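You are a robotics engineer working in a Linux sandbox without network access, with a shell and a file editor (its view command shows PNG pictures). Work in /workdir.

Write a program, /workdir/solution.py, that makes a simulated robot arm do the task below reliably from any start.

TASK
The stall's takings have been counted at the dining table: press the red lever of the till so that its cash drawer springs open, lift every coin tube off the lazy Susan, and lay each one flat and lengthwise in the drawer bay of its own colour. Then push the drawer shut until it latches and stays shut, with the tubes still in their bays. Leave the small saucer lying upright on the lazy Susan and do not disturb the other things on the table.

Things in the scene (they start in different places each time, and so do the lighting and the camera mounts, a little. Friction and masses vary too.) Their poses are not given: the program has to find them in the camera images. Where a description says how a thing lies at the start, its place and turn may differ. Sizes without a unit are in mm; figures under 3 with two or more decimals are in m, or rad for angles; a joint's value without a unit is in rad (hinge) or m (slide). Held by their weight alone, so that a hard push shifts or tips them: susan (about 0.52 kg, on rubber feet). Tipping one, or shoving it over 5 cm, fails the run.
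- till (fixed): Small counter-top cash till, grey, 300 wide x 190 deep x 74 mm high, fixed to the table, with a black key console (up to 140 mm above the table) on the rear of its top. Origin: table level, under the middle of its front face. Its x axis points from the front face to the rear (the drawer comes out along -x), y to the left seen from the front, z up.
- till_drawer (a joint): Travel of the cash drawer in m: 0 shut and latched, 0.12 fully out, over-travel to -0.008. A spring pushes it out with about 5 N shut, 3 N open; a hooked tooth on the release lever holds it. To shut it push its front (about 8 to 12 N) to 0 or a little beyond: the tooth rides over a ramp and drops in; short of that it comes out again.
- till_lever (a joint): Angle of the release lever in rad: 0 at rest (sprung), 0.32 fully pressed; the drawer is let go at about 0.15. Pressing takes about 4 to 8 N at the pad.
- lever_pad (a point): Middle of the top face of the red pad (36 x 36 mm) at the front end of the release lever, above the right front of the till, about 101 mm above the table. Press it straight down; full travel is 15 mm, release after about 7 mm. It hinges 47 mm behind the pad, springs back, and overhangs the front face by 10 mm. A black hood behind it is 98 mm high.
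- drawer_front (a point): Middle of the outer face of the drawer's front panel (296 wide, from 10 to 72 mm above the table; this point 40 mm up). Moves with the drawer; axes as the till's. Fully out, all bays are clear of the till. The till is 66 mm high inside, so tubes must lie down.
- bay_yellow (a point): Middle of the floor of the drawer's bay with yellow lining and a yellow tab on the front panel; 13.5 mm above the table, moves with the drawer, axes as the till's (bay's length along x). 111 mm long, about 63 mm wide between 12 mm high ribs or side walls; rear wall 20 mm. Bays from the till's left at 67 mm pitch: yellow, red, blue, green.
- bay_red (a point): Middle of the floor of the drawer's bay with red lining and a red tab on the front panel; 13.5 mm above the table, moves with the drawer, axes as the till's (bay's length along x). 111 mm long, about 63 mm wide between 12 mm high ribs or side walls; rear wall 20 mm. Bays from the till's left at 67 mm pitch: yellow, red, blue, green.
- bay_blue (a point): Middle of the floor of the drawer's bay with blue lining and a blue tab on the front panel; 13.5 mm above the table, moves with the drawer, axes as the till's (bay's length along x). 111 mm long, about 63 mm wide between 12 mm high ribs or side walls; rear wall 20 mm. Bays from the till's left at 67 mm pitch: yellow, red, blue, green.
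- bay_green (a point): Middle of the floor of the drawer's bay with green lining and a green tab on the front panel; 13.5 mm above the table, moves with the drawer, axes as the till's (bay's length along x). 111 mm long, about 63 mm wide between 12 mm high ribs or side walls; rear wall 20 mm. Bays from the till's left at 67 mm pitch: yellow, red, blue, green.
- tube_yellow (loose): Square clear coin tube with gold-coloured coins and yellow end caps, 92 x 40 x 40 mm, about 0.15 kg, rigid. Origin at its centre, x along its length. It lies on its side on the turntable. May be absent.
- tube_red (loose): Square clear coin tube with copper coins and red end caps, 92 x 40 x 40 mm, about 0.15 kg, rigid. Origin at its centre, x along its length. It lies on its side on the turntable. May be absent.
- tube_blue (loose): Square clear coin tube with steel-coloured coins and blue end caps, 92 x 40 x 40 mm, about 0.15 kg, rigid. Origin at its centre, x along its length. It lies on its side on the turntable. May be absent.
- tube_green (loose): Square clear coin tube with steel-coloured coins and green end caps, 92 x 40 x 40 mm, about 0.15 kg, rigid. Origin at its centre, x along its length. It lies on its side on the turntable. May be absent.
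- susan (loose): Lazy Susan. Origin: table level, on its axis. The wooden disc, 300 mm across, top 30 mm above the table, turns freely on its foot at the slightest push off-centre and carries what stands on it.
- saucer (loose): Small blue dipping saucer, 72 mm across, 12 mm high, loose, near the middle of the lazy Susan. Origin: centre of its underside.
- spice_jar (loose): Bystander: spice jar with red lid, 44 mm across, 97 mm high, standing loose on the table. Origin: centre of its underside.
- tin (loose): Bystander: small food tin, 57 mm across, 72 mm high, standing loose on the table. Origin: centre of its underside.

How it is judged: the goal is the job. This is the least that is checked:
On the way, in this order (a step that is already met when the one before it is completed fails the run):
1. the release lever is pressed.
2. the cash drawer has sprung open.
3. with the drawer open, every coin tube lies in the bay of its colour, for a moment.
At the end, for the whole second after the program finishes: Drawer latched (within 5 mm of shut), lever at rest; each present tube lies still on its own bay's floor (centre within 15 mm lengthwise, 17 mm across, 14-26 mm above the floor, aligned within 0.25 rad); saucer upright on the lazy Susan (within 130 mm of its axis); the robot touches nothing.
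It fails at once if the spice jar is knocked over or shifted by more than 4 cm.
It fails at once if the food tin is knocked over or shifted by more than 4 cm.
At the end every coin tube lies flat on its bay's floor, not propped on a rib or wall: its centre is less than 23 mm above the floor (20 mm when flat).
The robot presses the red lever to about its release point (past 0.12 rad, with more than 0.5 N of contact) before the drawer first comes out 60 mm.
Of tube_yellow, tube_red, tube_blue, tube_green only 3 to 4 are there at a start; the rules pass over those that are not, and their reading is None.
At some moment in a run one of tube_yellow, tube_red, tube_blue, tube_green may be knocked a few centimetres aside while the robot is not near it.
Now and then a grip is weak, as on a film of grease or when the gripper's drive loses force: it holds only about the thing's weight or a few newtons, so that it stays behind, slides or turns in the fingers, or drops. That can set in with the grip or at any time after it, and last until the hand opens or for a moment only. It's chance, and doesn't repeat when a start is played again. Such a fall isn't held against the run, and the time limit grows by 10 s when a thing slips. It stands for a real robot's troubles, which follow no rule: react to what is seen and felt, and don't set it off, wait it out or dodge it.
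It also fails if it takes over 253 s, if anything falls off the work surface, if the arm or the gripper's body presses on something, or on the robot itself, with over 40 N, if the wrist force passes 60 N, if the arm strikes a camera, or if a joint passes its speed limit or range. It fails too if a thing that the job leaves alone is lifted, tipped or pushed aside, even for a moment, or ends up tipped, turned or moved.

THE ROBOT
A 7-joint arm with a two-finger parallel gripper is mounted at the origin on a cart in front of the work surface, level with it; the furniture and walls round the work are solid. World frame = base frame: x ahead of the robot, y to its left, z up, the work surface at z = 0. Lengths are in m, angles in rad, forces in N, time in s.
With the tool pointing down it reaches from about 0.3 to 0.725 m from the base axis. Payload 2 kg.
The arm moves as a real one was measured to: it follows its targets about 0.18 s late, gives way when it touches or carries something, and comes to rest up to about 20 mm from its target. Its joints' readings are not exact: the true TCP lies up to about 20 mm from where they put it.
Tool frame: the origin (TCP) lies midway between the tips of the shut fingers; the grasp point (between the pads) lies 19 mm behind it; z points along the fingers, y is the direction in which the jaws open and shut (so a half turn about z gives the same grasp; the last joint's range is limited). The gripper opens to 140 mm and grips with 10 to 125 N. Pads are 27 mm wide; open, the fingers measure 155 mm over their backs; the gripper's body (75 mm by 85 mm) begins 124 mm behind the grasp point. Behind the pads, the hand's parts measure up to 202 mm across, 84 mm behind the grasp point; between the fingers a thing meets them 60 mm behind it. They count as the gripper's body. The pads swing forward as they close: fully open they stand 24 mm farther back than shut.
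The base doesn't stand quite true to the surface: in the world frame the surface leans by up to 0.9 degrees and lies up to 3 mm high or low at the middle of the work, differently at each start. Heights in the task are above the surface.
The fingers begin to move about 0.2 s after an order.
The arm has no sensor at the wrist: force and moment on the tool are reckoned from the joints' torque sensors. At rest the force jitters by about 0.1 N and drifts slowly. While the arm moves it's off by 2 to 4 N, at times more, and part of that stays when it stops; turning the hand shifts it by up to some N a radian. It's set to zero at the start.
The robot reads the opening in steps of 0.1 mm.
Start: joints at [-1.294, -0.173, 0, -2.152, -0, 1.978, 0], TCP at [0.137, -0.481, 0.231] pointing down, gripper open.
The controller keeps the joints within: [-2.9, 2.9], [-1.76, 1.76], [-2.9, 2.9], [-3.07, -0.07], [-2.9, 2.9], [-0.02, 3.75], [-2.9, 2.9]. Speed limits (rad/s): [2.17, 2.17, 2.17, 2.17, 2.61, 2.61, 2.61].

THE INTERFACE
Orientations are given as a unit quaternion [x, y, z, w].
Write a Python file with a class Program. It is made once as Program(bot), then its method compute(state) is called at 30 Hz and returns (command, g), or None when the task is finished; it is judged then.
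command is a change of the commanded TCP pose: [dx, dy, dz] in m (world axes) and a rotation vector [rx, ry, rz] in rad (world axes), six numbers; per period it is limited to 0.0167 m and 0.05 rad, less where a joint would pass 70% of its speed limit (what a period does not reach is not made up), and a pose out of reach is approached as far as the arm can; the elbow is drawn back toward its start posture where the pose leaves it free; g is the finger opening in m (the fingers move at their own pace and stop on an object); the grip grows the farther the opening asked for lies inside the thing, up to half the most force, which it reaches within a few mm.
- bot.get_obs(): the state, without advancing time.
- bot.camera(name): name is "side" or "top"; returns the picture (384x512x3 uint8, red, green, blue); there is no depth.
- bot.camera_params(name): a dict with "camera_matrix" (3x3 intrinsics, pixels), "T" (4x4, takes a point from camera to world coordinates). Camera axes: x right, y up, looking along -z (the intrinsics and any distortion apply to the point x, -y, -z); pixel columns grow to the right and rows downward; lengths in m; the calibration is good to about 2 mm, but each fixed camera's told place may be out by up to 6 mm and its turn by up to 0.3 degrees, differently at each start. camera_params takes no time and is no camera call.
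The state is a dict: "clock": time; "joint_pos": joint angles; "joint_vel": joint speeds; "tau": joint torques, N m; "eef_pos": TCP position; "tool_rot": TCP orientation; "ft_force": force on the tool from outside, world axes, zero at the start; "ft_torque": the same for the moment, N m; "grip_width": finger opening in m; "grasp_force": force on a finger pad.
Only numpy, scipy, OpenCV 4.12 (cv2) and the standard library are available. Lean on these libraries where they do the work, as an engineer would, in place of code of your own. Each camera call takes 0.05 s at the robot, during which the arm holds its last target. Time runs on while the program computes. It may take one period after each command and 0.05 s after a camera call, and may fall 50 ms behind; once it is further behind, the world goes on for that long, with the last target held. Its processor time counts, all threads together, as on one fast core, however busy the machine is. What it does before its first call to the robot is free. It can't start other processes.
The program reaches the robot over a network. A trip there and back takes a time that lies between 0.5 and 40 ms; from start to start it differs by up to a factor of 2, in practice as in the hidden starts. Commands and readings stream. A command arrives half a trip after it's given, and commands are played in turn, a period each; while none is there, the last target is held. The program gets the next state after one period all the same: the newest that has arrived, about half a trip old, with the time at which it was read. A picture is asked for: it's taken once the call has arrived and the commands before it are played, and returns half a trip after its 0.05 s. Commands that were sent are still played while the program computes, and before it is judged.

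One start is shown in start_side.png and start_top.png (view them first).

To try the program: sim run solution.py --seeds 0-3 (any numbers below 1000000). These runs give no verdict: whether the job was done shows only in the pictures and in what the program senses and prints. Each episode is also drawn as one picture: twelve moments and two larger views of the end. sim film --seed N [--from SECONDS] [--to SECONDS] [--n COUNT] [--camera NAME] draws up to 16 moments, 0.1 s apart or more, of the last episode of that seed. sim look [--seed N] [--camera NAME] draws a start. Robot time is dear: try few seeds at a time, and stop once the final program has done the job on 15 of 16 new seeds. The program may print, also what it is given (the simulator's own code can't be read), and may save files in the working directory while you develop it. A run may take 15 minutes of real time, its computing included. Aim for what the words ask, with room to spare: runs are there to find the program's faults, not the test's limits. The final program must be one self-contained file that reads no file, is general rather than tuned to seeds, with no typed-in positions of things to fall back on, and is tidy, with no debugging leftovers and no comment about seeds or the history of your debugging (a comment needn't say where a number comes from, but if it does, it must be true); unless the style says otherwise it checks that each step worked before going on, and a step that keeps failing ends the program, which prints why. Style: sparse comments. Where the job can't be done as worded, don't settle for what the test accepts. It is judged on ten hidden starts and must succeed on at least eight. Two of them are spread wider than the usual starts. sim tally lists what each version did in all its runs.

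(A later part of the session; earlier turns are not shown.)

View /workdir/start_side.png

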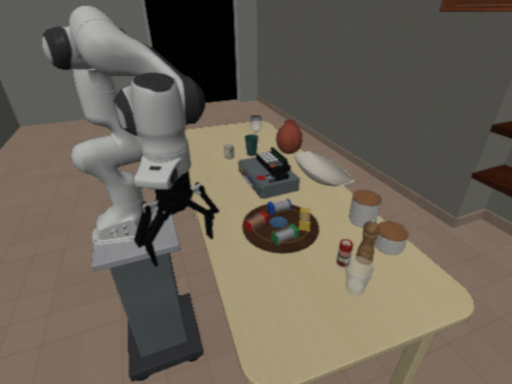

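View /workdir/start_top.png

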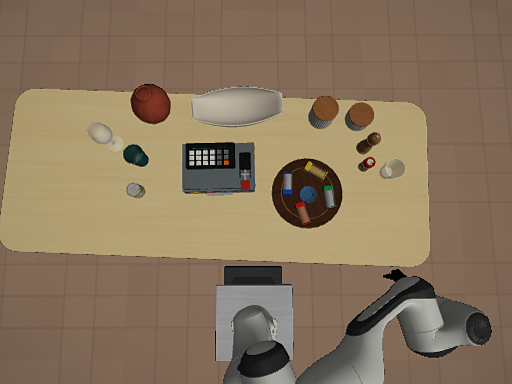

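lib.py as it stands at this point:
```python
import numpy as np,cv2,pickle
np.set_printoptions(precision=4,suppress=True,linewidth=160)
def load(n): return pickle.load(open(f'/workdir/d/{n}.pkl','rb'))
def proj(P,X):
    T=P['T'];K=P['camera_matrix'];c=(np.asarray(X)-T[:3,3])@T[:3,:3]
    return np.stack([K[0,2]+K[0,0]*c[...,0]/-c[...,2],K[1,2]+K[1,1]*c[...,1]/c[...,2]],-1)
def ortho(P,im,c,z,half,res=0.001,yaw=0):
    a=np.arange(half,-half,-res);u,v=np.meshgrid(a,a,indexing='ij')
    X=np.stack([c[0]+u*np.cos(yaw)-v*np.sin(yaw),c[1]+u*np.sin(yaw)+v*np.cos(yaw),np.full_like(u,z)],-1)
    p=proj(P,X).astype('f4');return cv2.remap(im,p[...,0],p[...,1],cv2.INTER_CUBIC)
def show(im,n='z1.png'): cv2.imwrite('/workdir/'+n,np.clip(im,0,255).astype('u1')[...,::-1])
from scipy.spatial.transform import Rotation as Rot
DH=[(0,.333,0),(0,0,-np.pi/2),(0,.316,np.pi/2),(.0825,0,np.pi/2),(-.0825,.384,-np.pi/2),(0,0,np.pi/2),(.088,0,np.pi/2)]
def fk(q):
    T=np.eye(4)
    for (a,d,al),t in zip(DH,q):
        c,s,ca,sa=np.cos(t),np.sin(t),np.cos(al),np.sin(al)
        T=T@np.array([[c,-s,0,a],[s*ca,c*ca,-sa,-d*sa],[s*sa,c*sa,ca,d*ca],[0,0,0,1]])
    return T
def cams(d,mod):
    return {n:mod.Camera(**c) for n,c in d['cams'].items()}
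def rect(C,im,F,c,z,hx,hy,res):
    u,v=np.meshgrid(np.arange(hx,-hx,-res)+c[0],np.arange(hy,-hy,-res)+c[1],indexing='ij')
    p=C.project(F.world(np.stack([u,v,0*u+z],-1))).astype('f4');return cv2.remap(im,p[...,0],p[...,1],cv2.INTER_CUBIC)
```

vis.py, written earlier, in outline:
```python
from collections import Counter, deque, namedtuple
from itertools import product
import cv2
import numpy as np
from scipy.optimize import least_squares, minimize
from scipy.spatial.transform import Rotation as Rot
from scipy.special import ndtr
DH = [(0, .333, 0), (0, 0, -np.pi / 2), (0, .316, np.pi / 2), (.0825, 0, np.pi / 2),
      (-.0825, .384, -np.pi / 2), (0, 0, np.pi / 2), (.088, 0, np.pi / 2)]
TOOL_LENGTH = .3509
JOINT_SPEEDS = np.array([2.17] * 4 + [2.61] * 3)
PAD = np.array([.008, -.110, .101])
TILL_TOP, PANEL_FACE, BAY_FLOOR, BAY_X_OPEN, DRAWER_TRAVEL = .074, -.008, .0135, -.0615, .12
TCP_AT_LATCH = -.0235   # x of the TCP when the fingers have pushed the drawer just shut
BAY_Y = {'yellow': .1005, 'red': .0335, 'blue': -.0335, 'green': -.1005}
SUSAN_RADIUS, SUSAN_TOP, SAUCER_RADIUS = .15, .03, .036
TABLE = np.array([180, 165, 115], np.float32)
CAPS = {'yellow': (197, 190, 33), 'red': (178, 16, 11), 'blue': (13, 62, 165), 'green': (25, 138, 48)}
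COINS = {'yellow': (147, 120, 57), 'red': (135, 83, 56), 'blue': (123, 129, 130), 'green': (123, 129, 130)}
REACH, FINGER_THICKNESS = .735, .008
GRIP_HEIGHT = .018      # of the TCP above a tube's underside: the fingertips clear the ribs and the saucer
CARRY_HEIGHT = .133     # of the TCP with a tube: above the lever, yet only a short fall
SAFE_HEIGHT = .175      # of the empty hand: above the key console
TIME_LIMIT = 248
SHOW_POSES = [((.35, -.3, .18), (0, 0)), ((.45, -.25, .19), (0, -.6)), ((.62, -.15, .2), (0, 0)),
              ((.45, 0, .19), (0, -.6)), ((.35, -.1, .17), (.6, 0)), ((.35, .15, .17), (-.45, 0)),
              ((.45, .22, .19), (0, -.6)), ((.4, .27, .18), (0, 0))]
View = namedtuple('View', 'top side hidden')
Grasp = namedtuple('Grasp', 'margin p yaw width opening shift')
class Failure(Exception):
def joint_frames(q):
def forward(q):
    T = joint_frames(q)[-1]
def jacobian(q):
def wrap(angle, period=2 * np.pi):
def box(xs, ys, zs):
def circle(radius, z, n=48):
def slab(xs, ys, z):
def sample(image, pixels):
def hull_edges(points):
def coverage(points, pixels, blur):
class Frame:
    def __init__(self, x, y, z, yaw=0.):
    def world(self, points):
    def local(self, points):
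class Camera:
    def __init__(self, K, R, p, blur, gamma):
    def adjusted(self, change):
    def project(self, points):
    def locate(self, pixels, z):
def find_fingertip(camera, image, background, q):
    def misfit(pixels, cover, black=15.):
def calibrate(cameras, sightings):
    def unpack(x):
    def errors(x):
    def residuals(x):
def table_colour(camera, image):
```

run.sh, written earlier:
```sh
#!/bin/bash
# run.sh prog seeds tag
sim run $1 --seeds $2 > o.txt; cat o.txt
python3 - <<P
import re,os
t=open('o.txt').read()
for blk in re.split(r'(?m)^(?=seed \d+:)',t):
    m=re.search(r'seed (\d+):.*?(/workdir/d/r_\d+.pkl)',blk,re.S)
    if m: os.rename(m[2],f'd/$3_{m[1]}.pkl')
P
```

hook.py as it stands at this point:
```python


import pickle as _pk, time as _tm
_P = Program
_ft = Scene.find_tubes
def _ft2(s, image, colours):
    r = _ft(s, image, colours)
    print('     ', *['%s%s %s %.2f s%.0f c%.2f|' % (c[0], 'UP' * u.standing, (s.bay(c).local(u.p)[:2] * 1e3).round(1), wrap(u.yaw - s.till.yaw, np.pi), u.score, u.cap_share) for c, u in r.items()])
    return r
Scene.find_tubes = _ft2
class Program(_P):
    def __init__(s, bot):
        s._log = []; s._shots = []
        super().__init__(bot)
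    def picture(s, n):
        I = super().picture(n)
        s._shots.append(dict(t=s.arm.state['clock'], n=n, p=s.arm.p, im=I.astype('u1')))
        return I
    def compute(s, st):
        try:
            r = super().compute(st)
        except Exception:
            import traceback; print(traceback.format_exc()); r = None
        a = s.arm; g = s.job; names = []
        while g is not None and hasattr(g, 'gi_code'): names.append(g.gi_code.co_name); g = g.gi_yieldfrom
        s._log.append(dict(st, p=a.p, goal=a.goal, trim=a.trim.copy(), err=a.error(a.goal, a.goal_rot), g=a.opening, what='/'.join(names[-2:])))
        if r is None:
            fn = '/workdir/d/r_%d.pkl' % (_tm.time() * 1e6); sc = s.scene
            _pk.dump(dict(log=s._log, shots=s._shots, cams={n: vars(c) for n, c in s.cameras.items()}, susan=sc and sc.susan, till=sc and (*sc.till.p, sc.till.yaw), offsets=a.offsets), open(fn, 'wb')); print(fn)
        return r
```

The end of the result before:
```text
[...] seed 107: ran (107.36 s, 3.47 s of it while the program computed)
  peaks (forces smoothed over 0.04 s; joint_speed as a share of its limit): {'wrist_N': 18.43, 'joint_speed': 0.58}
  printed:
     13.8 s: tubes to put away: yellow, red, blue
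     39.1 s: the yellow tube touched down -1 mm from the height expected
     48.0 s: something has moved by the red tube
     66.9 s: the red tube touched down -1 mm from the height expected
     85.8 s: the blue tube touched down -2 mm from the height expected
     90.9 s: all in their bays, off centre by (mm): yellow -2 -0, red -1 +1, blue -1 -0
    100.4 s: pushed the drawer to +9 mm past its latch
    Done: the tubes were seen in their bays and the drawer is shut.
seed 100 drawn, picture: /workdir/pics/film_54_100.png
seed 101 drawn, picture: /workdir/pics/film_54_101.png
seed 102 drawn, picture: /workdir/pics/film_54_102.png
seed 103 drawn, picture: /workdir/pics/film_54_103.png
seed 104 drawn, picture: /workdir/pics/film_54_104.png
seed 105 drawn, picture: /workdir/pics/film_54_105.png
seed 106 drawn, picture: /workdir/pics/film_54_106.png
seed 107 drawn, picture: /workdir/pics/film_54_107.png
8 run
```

View /workdir/pics/film_54_104.png

View /workdir/pics/film_54_106.png

```bash
cd /workdir; sim film --seed 106 --from 73 --to 95 --n 16 --camera side;  sim film --seed 104 --from 62 --to 68.5 --n 6 --camera side
```

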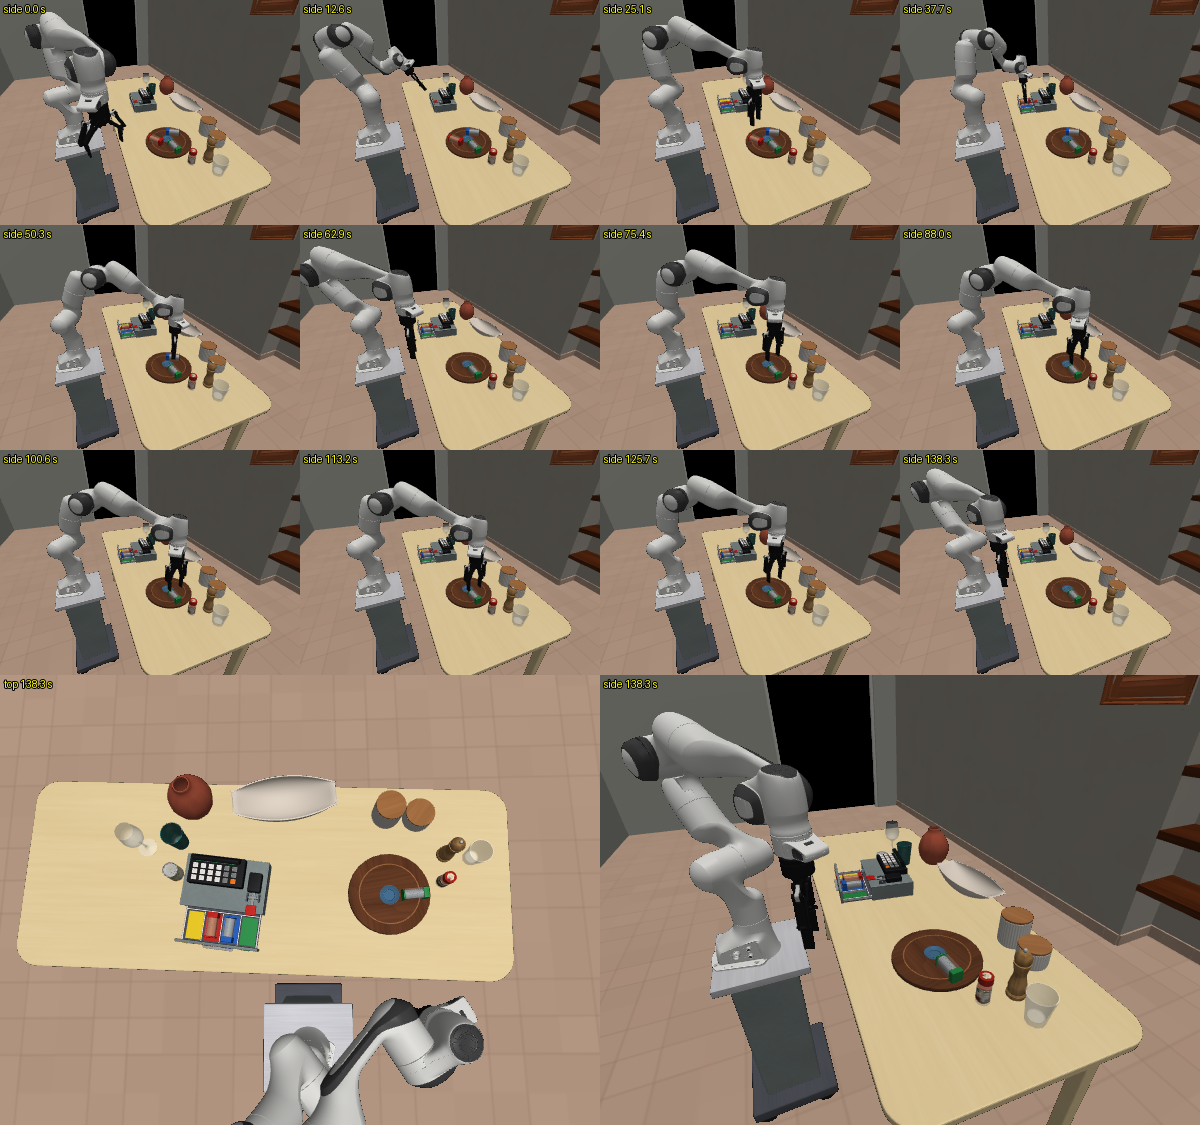

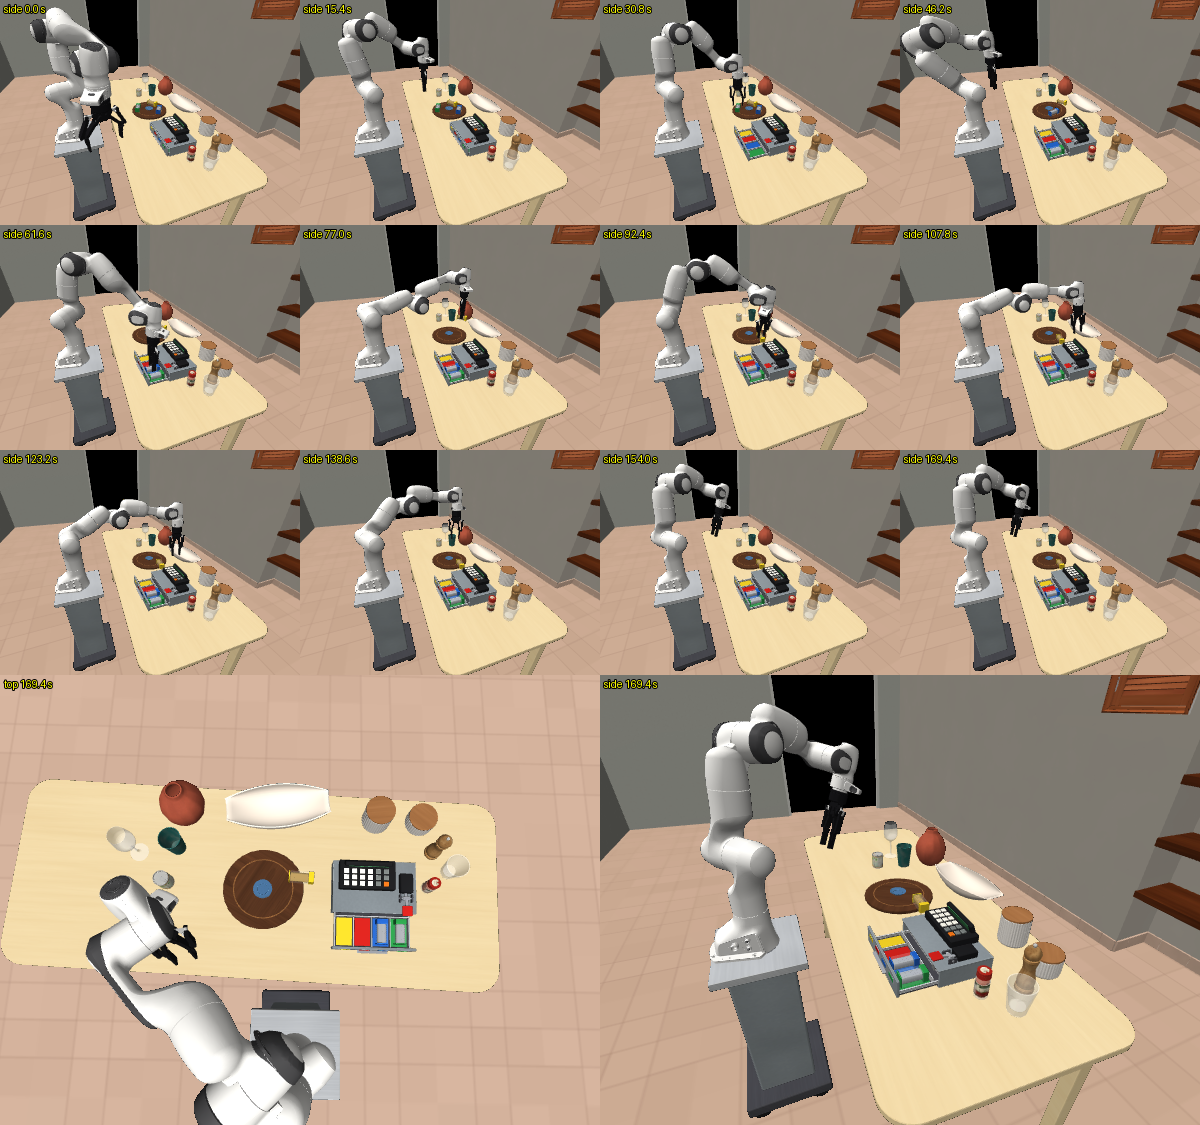

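```text
picture: /workdir/pics/part_5_106.png
picture: /workdir/pics/part_6_104.png
```

View /workdir/pics/part_5_106.png

```bash
cd /workdir; sed -i "s/^    def picture(s, n):/    def picture(s, n):/" hook.py; cat vis.py mot.py hook.py > dev.py; cat >> dev.py <<'E'
TIME_LIMIT=88
E
./run.sh dev.py 106 c; sed -i 's/TIME_LIMIT=88/TIME_LIMIT=69/' dev.py;  ./run.sh dev.py 104 c; python3 - <<'E'
from lib import *
d=load('c_106')
for l in d['log'][::10]:
    if l['clock']>62: print('%.1f'%l['clock'],l['what'],l['p'].round(3),(l['err']*1e3).round(0),(l['trim']*1e3).round(0),l['joint_pos'].round(2))
import vis
d=load('c_104');S=[x for x in d['shots'] if x['n']=='side'][-2:];a,b=[x['im'][150:290,210:370].astype(int) for x in S]
show(cv2.resize(np.hstack([a,b,np.repeat((abs(a-b).max(2)>28)[...,None]*255,3,2)]).astype('u1'),None,fx=4,fy=4,interpolation=0))
E
```

View /workdir/z1.png

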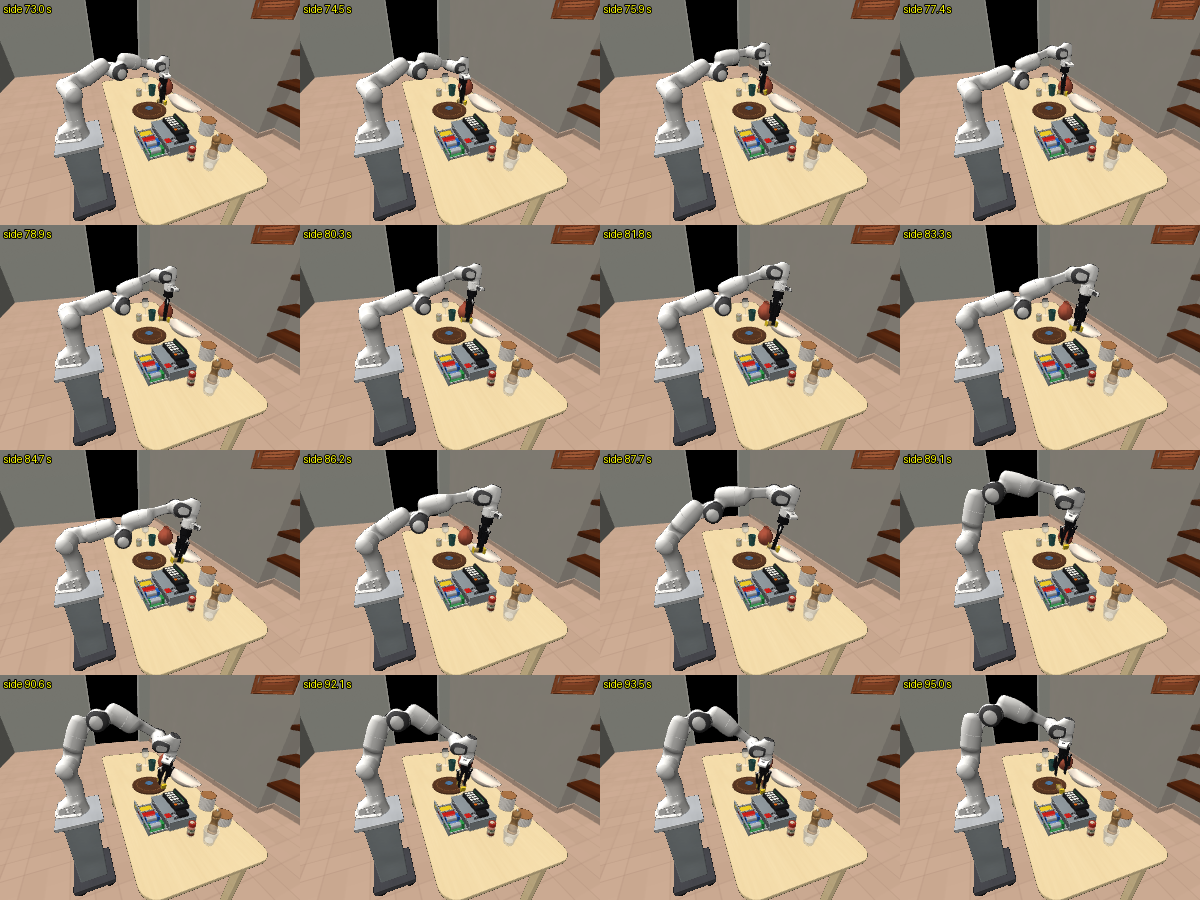

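```text
seed 106: ran (89.39 s, 2.48 s of it while the program computed)
  peaks (forces smoothed over 0.04 s; joint_speed as a share of its limit): {'wrist_N': 19.12, 'joint_speed': 0.63}
  printed:
          y [201.3 371.5] -0.96 s127 c0.56| b [208.3 368.1] 1.01 s146 c0.43| g [ 49.1 526.2] 1.14 s149 c0.39|
     13.9 s: tubes to put away: yellow, blue, green
          y [201.3 371.5] -0.96 s127 c0.57| b [208.2 368.3] 1.01 s147 c0.43| g [ 49.1 526.4] 1.14 s150 c0.40|
     40.5 s: the green tube touched down +1 mm from the height expected
          y [319.8 415.6] -0.79 s123 c0.59| b [151.8 345.4] 0.35 s148 c0.43| g [0.3 0.3] -0.00 s142 c0.28|
     60.6 s: the blue tube touched down -1 mm from the height expected
          y [319.9 415.7] -0.79 s123 c0.59| b [-0.9 -0.4] -0.02 s136 c0.28| g [0.3 0.4] 0.00 s142 c0.28|
     84.4 s: the yellow tube touched down +117 mm from the height expected
     84.7 s: moving the yellow tube to a free spot
    Gave up: out of time
    /workdir/d/r_1799217814952735.pkl
seed 106 drawn, picture: /workdir/pics/film_55_106.png
1 run
seed 104: ran (70.36 s, 2.38 s of it while the program computed)
  peaks (forces smoothed over 0.04 s; joint_speed as a share of its limit): {'wrist_N': 19.66, 'joint_speed': 0.65}
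  printed:
          r [ 116.6 -629.1] -0.80 s142 c0.36| b [ 254.1 -511.2] -0.37 s144 c0.38| g [ 210.6 -582.6] -1.36 s143 c0.26|
     13.9 s: tubes to put away: red, blue, green
          r [ 117.4 -629.1] -0.80 s142 c0.37| b [ 254.4 -511.3] -0.37 s145 c0.38| g [ 211.3 -582.5] -1.36 s144 c0.27|
     38.0 s: the red tube touched down -1 mm from the height expected
          r [ 5.7 -3.6] 0.04 s125 c0.27| b [ 253.9 -510.8] -0.35 s146 c0.38| g [ 211.9 -582.5] -1.34 s142 c0.25|
     58.0 s: the blue tube touched down +3 mm from the height expected
          r [ 5.6 -3.6] 0.04 s125 c0.27| b [-1.4  1. ] 0.01 s127 c0.24| g [ 211.  -582.7] -1.36 s146 c0.29|
     67.4 s: something has moved by the green tube
    Gave up: out of time
    /workdir/d/r_1799217879099516.pkl
seed 104 drawn, picture: /workdir/pics/film_56_104.png
1 run
62.3 travel/move [ 0.435 -0.306  0.047] [-2. -1.  8.  1. 12. -1.] [  1.  -9.  19. -21. -21.  13.] [-0.57  0.14 -0.05 -2.27 -0.    2.44 -0.62]
62.7 travel/move [ 0.436 -0.305  0.07 ] [-2. -2. 60. -9.  3. -2.] [  1.  -9.  19. -21. -21.  13.] [-0.58  0.11 -0.05 -2.24 -0.    2.37 -0.62]
63.0 travel/move [ 0.439 -0.306  0.154] [-5.  1. 11. -9. 14. -3.] [  1.  -9.  19. -21. -21.  13.] [-0.58 -0.01 -0.05 -2.16 -0.    2.17 -0.62]
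63.3 travel/move [ 0.443 -0.297  0.174] [12. 47. -6. -6. 20.  5.] [  1.  -9.  19. -21. -21.  13.] [-0.58 -0.04 -0.03 -2.15 -0.    2.13 -0.61]
63.7 travel/move [ 0.477 -0.224  0.173] [-0. 92. -1. -6. 13. 17.] [  1.  -9.  19. -21. -21.  13.] [-0.52 -0.06  0.07 -2.16 -0.    2.13 -0.49]
64.0 travel/move [ 0.498 -0.085  0.181] [-36. 101.  -2.  -5.  19.  28.] [  1.  -9.  19. -21. -21.  13.] [-0.38 -0.14  0.19 -2.23  0.02  2.13 -0.28]
64.3 travel/move [0.461 0.071 0.188] [-62.  82.  -2. -10.   1.  29.] [  1.  -9.  19. -21. -21.  13.] [-0.21 -0.26  0.33 -2.33  0.09  2.1  -0.08]
64.7 travel/move [0.372 0.197 0.195] [-65.  51.  -3.   1. -26.  24.] [  1.  -9.  19. -21. -21.  13.] [-0.   -0.41  0.44 -2.42  0.18  2.03  0.11]
65.0 travel/move [0.273 0.27  0.202] [-51.  25.  -5.  19. -27.  15.] [  1.  -9.  19. -21. -21.  13.] [ 0.21 -0.56  0.5  -2.49  0.26  1.96  0.27]
65.3 travel/move [0.197 0.297 0.208] [-23.  12.  -8.  30. -16.   1.] [  1.  -9.  19. -21. -21.  13.] [ 0.4  -0.67  0.51 -2.55  0.3   1.91  0.4 ]
65.7 look/wait [0.163 0.304 0.209] [  7.   6.  -9.  26. -10. -10.] [  1.  -9.  19. -21. -21.  13.] [ 0.52 -0.72  0.48 -2.58  0.3   1.9   0.48]
66.0 look/wait [0.162 0.3   0.211] [  8.  10. -11.  22. -14.  -5.] [  1.  -9.  19. -21. -21.  13.] [ 0.57 -0.72  0.43 -2.59  0.27  1.9   0.5 ]
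67.0 travel/move [0.162 0.297 0.211] [ 27.  23. -12.  30. -15. -46.] [  1.  -9.  19. -21. -21.  13.] [ 0.63 -0.7   0.37 -2.59  0.23  1.9   0.54]
67.3 travel/move [0.198 0.308 0.211] [  59.   40.  -16.   24.   27. -128.] [  1.  -9.  19. -21. -21.  13.] [ 0.64 -0.63  0.34 -2.56  0.16  1.97  0.62]
67.7 travel/move [0.276 0.336 0.211] [  95.   31.  -20.   21.   31. -180.] [  1.  -9.  19. -21. -21.  13.] [ 0.58 -0.39  0.3  -2.39  0.07  2.04  0.76]
68.0 travel/move [0.397 0.351 0.206] [ 111.    5.  -21.   14.   21. -196.] [  1.  -9.  19. -21. -21.  13.] [ 0.51 -0.08  0.21 -2.1  -0.03  2.05  0.9 ]
68.3 travel/move [0.535 0.329 0.194] [ 104.  -18.  -14.   11.    9. -179.] [  1.  -9.  19. -21. -21.  13.] [ 0.46  0.23  0.1  -1.73 -0.06  1.98  0.99]
68.7 travel/move [0.649 0.277 0.182] [  82.  -17.   -6.   28.  -16. -133.] [  1.  -9.  19. -21. -21.  13.] [ 0.39  0.54  0.02 -1.29 -0.06  1.83  1.05]
69.0 travel/move [0.686 0.239 0.142] [  75.   -0.   33.   45. -114.  -82.] [  1.  -9.  19. -21. -21.  13.] [ 0.33  0.84  0.01 -0.89 -0.04  1.62  1.07]
69.3 travel/move [0.733 0.249 0.167] [ 28. -10. -27.  11. -13. -64.] [  1.  -9.  19. -21. -21.  13.] [ 0.33  0.95  0.   -0.63 -0.04  1.59  1.08]
69.7 travel/move [0.745 0.255 0.134] [ 16. -16. -45.   1.  14. -64.] [  1.  -9.  19. -21. -21.  13.] [ 0.33  0.93  0.   -0.76 -0.04  1.72  1.08]
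70.0 put_away/settle [0.741 0.254 0.082] [ 20. -15.  -3.   5.   1. -61.] [  4. -12.  17. -19. -19.   3.] [ 0.33  0.93  0.   -0.89 -0.04  1.84  1.08]
70.3 put_away/settle [0.739 0.248 0.078] [ 22.  -9.   1.   7.  -9. -44.] [ 11. -19.  17. -13. -25. -17.] [ 0.32  0.93 -0.   -0.9  -0.03  1.84  1.09]
70.7 put_away/settle [0.742 0.239 0.079] [ 19.  -0.   0.   3.  -9. -23.] [ 17. -22.  17.  -9. -33. -37.] [ 0.31  0.93 -0.   -0.9  -0.02  1.84  1.1 ]
71.0 put_away/settle [0.744 0.237 0.08 ] [17.  2. -2.  1. -6. -5.] [ 24. -21.  17.  -7. -39. -48.] [ 0.31  0.93 -0.01 -0.9  -0.02  1.84  1.11]
71.3 put_away/settle [0.752 0.239 0.084] [10. -0. -5. -3.  9.  1.] [ 31. -20.  14.  -8. -38. -48.] [ 0.31  0.95 -0.01 -0.86 -0.02  1.84  1.12]
71.8 put_away/push [0.758 0.239 0.077] [  4.  -0. -10.  -1.   1.   3.] [ 35. -20.  14. -10. -34. -46.] [ 0.3   1.03 -0.01 -0.73 -0.02  1.78  1.12]
72.1 put_away/push [0.765 0.241 0.063] [ -4.  -2. -10.  -3.   5.   5.] [ 35. -21.  14. -12. -32. -43.] [ 0.3   1.1  -0.01 -0.64 -0.02  1.76  1.12]
72.4 put_away/push [0.767 0.241 0.054] [ -6.  -2. -14.  -4.   9.   2.] [ 32. -23.  14. -14. -28. -40.] [ 0.3   1.11 -0.01 -0.65 -0.02  1.78  1.11]
72.8 put_away/push [0.767 0.241 0.037] [ -5.  -2. -10.  -3.   9.   0.] [ 27. -25.  14. -17. -20. -39.] [ 0.3   1.11 -0.01 -0.69 -0.02  1.83  1.11]
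73.1 put_away/settle [0.764 0.239 0.021] [-3. -0. -4. -0.  3.  1.] [ 23. -26.  14. -18. -15. -39.] [ 0.3   1.11 -0.01 -0.74 -0.02  1.86  1.11]
73.4 grip/wait [0.761 0.238 0.015] [ 0.  1.  2.  1. -2.  1.] [ 23. -26.  14. -18. -14. -38.] [ 0.3   1.1  -0.01 -0.77 -0.02  1.88  1.11]
73.8 grip/wait [0.76  0.238 0.018] [ 1.  1. -2.  2. -2.  1.] [ 23. -26.  14. -18. -14. -38.] [ 0.3   1.09 -0.01 -0.78 -0.02  1.88  1.11]
74.1 put_away/push [0.76  0.238 0.017] [ 2.  1. 13.  2. -3.  1.] [ 23. -26.  14. -18. -14. -38.] [ 0.3   1.08 -0.01 -0.78 -0.02  1.88  1.11]
74.4 lay_in_bay/move [0.759 0.237 0.024] [ 3.  2. 23.  2. -5. -0.] [ 23. -26.  14. -18. -14. -38.] [ 0.3   1.07 -0.01 -0.78 -0.02  1.87  1.11]
74.8 lay_in_bay/move [0.755 0.236 0.047] [  7.   3.  42.   5. -13.  -1.] [ 23. -26.  14. -18. -14. -38.] [ 0.3   1.05 -0.01 -0.77 -0.02  1.82  1.11]
75.1 lay_in_bay/move [0.747 0.234 0.102] [ 14.   5.  25.  10. -30.  -3.] [ 23. -26.  14. -18. -14. -38.] [ 0.3   1.05 -0.01 -0.62 -0.02  1.66  1.11]
75.4 lay_in_bay/move [0.751 0.235 0.131] [  8.   2.  -3.   4. -11.  -1.] [ 23. -26.  14. -18. -14. -38.] [ 0.3   1.08 -0.01 -0.5  -0.02  1.58  1.1 ]
75.8 lay_in_bay/move [0.747 0.229 0.126] [  7.   4.   3.  13. -25.   9.] [ 23. -26.  14. -18. -14. -38.] [ 0.3   1.17 -0.01 -0.34 -0.02  1.5   1.1 ]
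76.1 lay_in_bay/move [0.741 0.222 0.126] [  3.   1.   3.  15. -33.  13.] [ 23. -26.  14. -18. -14. -38.] [ 0.29  1.24 -0.01 -0.2  -0.02  1.43  1.07]
76.4 lay_in_bay/move [0.74  0.214 0.127] [-12.  -6.   2.  14. -31.  23.] [ 23. -26.  14. -18. -14. -38.] [ 0.28  1.28 -0.01 -0.12 -0.02  1.39  1.03]
76.8 lay_in_bay/move [0.738 0.202 0.131] [-28. -11.  -2.  16. -40.  26.] [ 23. -26.  14. -18. -14. -38.] [ 0.27  1.29 -0.01 -0.11 -0.02  1.37  0.97]
77.1 lay_in_bay/move [0.735 0.189 0.133] [-45. -16.  -5.  19. -52.  27.] [ 23. -26.  14. -18. -14. -38.] [ 0.25  1.29 -0.01 -0.1  -0.02  1.35  0.91]
77.4 lay_in_bay/move [0.732 0.176 0.136] [-62. -21.  -7.  21. -65.  29.] [ 23. -26.  14. -18. -14. -38.] [ 0.24  1.29 -0.01 -0.09 -0.02  1.32  0.85]
77.8 lay_in_bay/move [0.729 0.161 0.139] [-80. -26. -10.  25. -77.  30.] [ 23. -26.  14. -18. -14. -38.] [ 0.22  1.29 -0.01 -0.08 -0.02  1.3   0.78]
78.1 lay_in_bay/move [0.726 0.146 0.143] [-98. -31. -14.  30. -90.  31.] [ 23. -26.  14. -18. -14. -38.] [ 0.2   1.28 -0.01 -0.07 -0.03  1.28  0.71]
78.4 lay_in_bay/move [0.722 0.129 0.148] [-116.  -35.  -20.   37. -104.   32.] [ 23. -26.  14. -18. -14. -38.] [ 0.19  1.28 -0.01 -0.07 -0.03  1.25  0.64]
78.8 lay_in_bay/move [0.718 0.112 0.154] [-134.  -38.  -25.   44. -119.   32.] [ 23. -26.  14. -18. -14. -38.] [ 0.17  1.27 -0.01 -0.07 -0.04  1.23  0.57]
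79.1 lay_in_bay/move [0.713 0.094 0.16 ] [-152.  -41.  -31.   52. -133.   33.] [ 23. -26.  14. -18. -14. -38.] [ 0.15  1.26 -0.02 -0.07 -0.04  1.2   0.49]
79.4 lay_in_bay/move [0.708 0.076 0.166] [-171.  -44.  -37.   61. -146.   33.] [ 23. -26.  14. -18. -14. -38.] [ 0.13  1.25 -0.02 -0.07 -0.05  1.18  0.41]
79.8 lay_in_bay/move [0.704 0.056 0.172] [-189.  -46.  -43.   70. -160.   34.] [ 23. -26.  14. -18. -14. -38.] [ 0.11  1.24 -0.02 -0.07 -0.06  1.16  0.33]
80.1 lay_in_bay/move [0.699 0.037 0.178] [-208.  -48.  -49.   79. -172.   35.] [ 23. -26.  14. -18. -14. -38.] [ 0.09  1.23 -0.03 -0.06 -0.07  1.14  0.25]
80.4 lay_in_bay/move [0.694 0.016 0.184] [-226.  -50.  -55.   89. -184.   36.] [ 23. -26.  14. -18. -14. -38.] [ 0.07  1.22 -0.03 -0.06 -0.08  1.11  0.16]
80.8 lay_in_bay/move [ 0.688 -0.005  0.191] [-245.  -51.  -62.   99. -195.   37.] [ 23. -26.  14. -18. -14. -38.] [ 0.04  1.21 -0.04 -0.06 -0.09  1.1   0.08]
81.1 lay_in_bay/move [ 0.684 -0.025  0.197] [-249.  -48.  -68.  104. -206.    7.] [ 23. -26.  14. -18. -14. -38.] [ 0.02  1.2  -0.04 -0.06 -0.1   1.08 -0.  ]
81.4 lay_in_bay/move [ 0.681 -0.059  0.199] [-248. -102.  -71.  113. -212.   -6.] [ 23. -26.  14. -18. -14. -38.] [-0.02  1.2  -0.05 -0.06 -0.12  1.08 -0.06]
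81.8 lay_in_bay/settle [ 0.68  -0.144  0.2  ] [-247.  -29.  -71.  102. -194.    4.] [ 19. -29.  11.  -8. -24. -38.] [-0.13  1.2  -0.05 -0.07 -0.12  1.11 -0.17]
82.1 lay_in_bay/settle [ 0.68  -0.145  0.2  ] [-246.  -28.  -71.   91. -195.   -7.] [ 13. -36.   4.  12. -44. -38.] [-0.14  1.2  -0.04 -0.07 -0.12  1.11 -0.19]
82.4 lay_in_bay/settle [ 0.679 -0.149  0.199] [-245.  -24.  -70.   73. -193.   -6.] [  6. -40.  -3.  32. -64. -45.] [-0.16  1.2  -0.03 -0.07 -0.11  1.11 -0.19]
82.8 lay_in_bay/settle [ 0.677 -0.154  0.197] [-244.  -19.  -68.   46. -191.    0.] [ -1. -40.  -9.  52. -84. -46.] [-0.18  1.2  -0.02 -0.07 -0.1   1.11 -0.2 ]
83.1 lay_in_bay/push [ 0.677 -0.154  0.194] [-243.  -19.  -65.   23. -189.   -0.] [  -7.  -40.  -15.   72. -104.  -46.] [-0.19  1.2  -0.01 -0.07 -0.09  1.11 -0.2 ]
83.4 lay_in_bay/push [ 0.68  -0.156  0.189] [-247.  -17.  -79.    2. -179.   -1.] [ -14.  -40.  -15.   81. -120.  -47.] [-0.2   1.21  0.   -0.07 -0.08  1.12 -0.21]
83.8 lay_in_bay/push [ 0.683 -0.158  0.174] [-250.  -14.  -82.   -5. -180.    1.] [ -21.  -40.  -15.   79. -120.  -47.] [-0.21  1.23  0.01 -0.07 -0.07  1.14 -0.21]
84.1 lay_in_bay/push [ 0.685 -0.16   0.158] [-252.  -13.  -84.   -6. -188.    1.] [ -27.  -40.  -15.   74. -120.  -46.] [-0.21  1.26  0.01 -0.07 -0.07  1.16 -0.21]
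84.4 ease_off/wait [ 0.686 -0.162  0.145] [-253.  -11.    0.   -7. -192.    3.] [ -33.  -40.  -15.   70. -120.  -45.] [-0.21  1.28  0.01 -0.07 -0.07  1.17 -0.21]
84.8 lay_on_table/move [ 0.705 -0.166  0.154] [-271.   -7.   -7.    4. -145.    2.] [ -33.  -40.  -15.   70. -120.  -45.] [-0.21  1.24  0.01 -0.13 -0.07  1.24 -0.21]
85.1 lay_on_table/move [ 0.708 -0.167  0.181] [-274.   -6.    6.    9. -140.   -2.] [ -33.  -40.  -15.   70. -120.  -45.] [-0.21  1.1   0.01 -0.31 -0.07  1.29 -0.21]
85.4 lay_on_table/move [ 0.703 -0.169  0.218] [-270.   -3.  -18.   13. -123.  -10.] [ -33.  -40.  -15.   70. -120.  -45.] [-0.21  1.   -0.01 -0.39 -0.06  1.29 -0.21]
85.8 lay_on_table/move [ 0.701 -0.159  0.221] [-272.    1.  -21.  -18. -126.  -99.] [ -33.  -40.  -15.   70. -120.  -45.] [-0.21  0.98 -0.01 -0.41 -0.04  1.29 -0.15]
86.1 lay_on_table/move [ 0.694 -0.147  0.217] [-267.   -3.  -17.  -51. -147.  -68.] [ -33.  -40.  -15.   70. -120.  -45.] [-0.21  0.97 -0.01 -0.45 -0.01  1.28 -0.03]
86.4 lay_on_table/move [ 0.687 -0.138  0.22 ] [-262.   -3.  -20.  -74. -163.  -72.] [ -33.  -40.  -15.   70. -120.  -45.] [-0.21  0.93 -0.01 -0.5   0.01  1.28  0.05]
86.8 lay_on_table/move [ 0.684 -0.13   0.222] [-262.   -2.  -22.  -96. -165.  -83.] [ -33.  -40.  -15.   70. -120.  -45.] [-0.21  0.9  -0.01 -0.57  0.03  1.3   0.14]
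87.1 lay_on_table/move [ 0.682 -0.119  0.222] [-265.    2.  -22. -127. -161. -122.] [ -33.  -40.  -15.   70. -120.  -45.] [-0.21  0.85 -0.01 -0.65  0.06  1.33  0.26]
87.4 lay_on_table/move [ 0.68  -0.103  0.222] [-269.    6.  -22. -174. -145. -166.] [ -33.  -40.  -15.   70. -120.  -45.] [-0.21  0.79 -0.01 -0.77  0.11  1.38  0.42]
87.8 lay_on_table/move [ 0.677 -0.081  0.223] [-272.   10.  -23. -233. -114. -207.] [ -33.  -40.  -15.   70. -120.  -45.] [-0.21  0.69 -0.01 -0.93  0.17  1.46  0.63]
```

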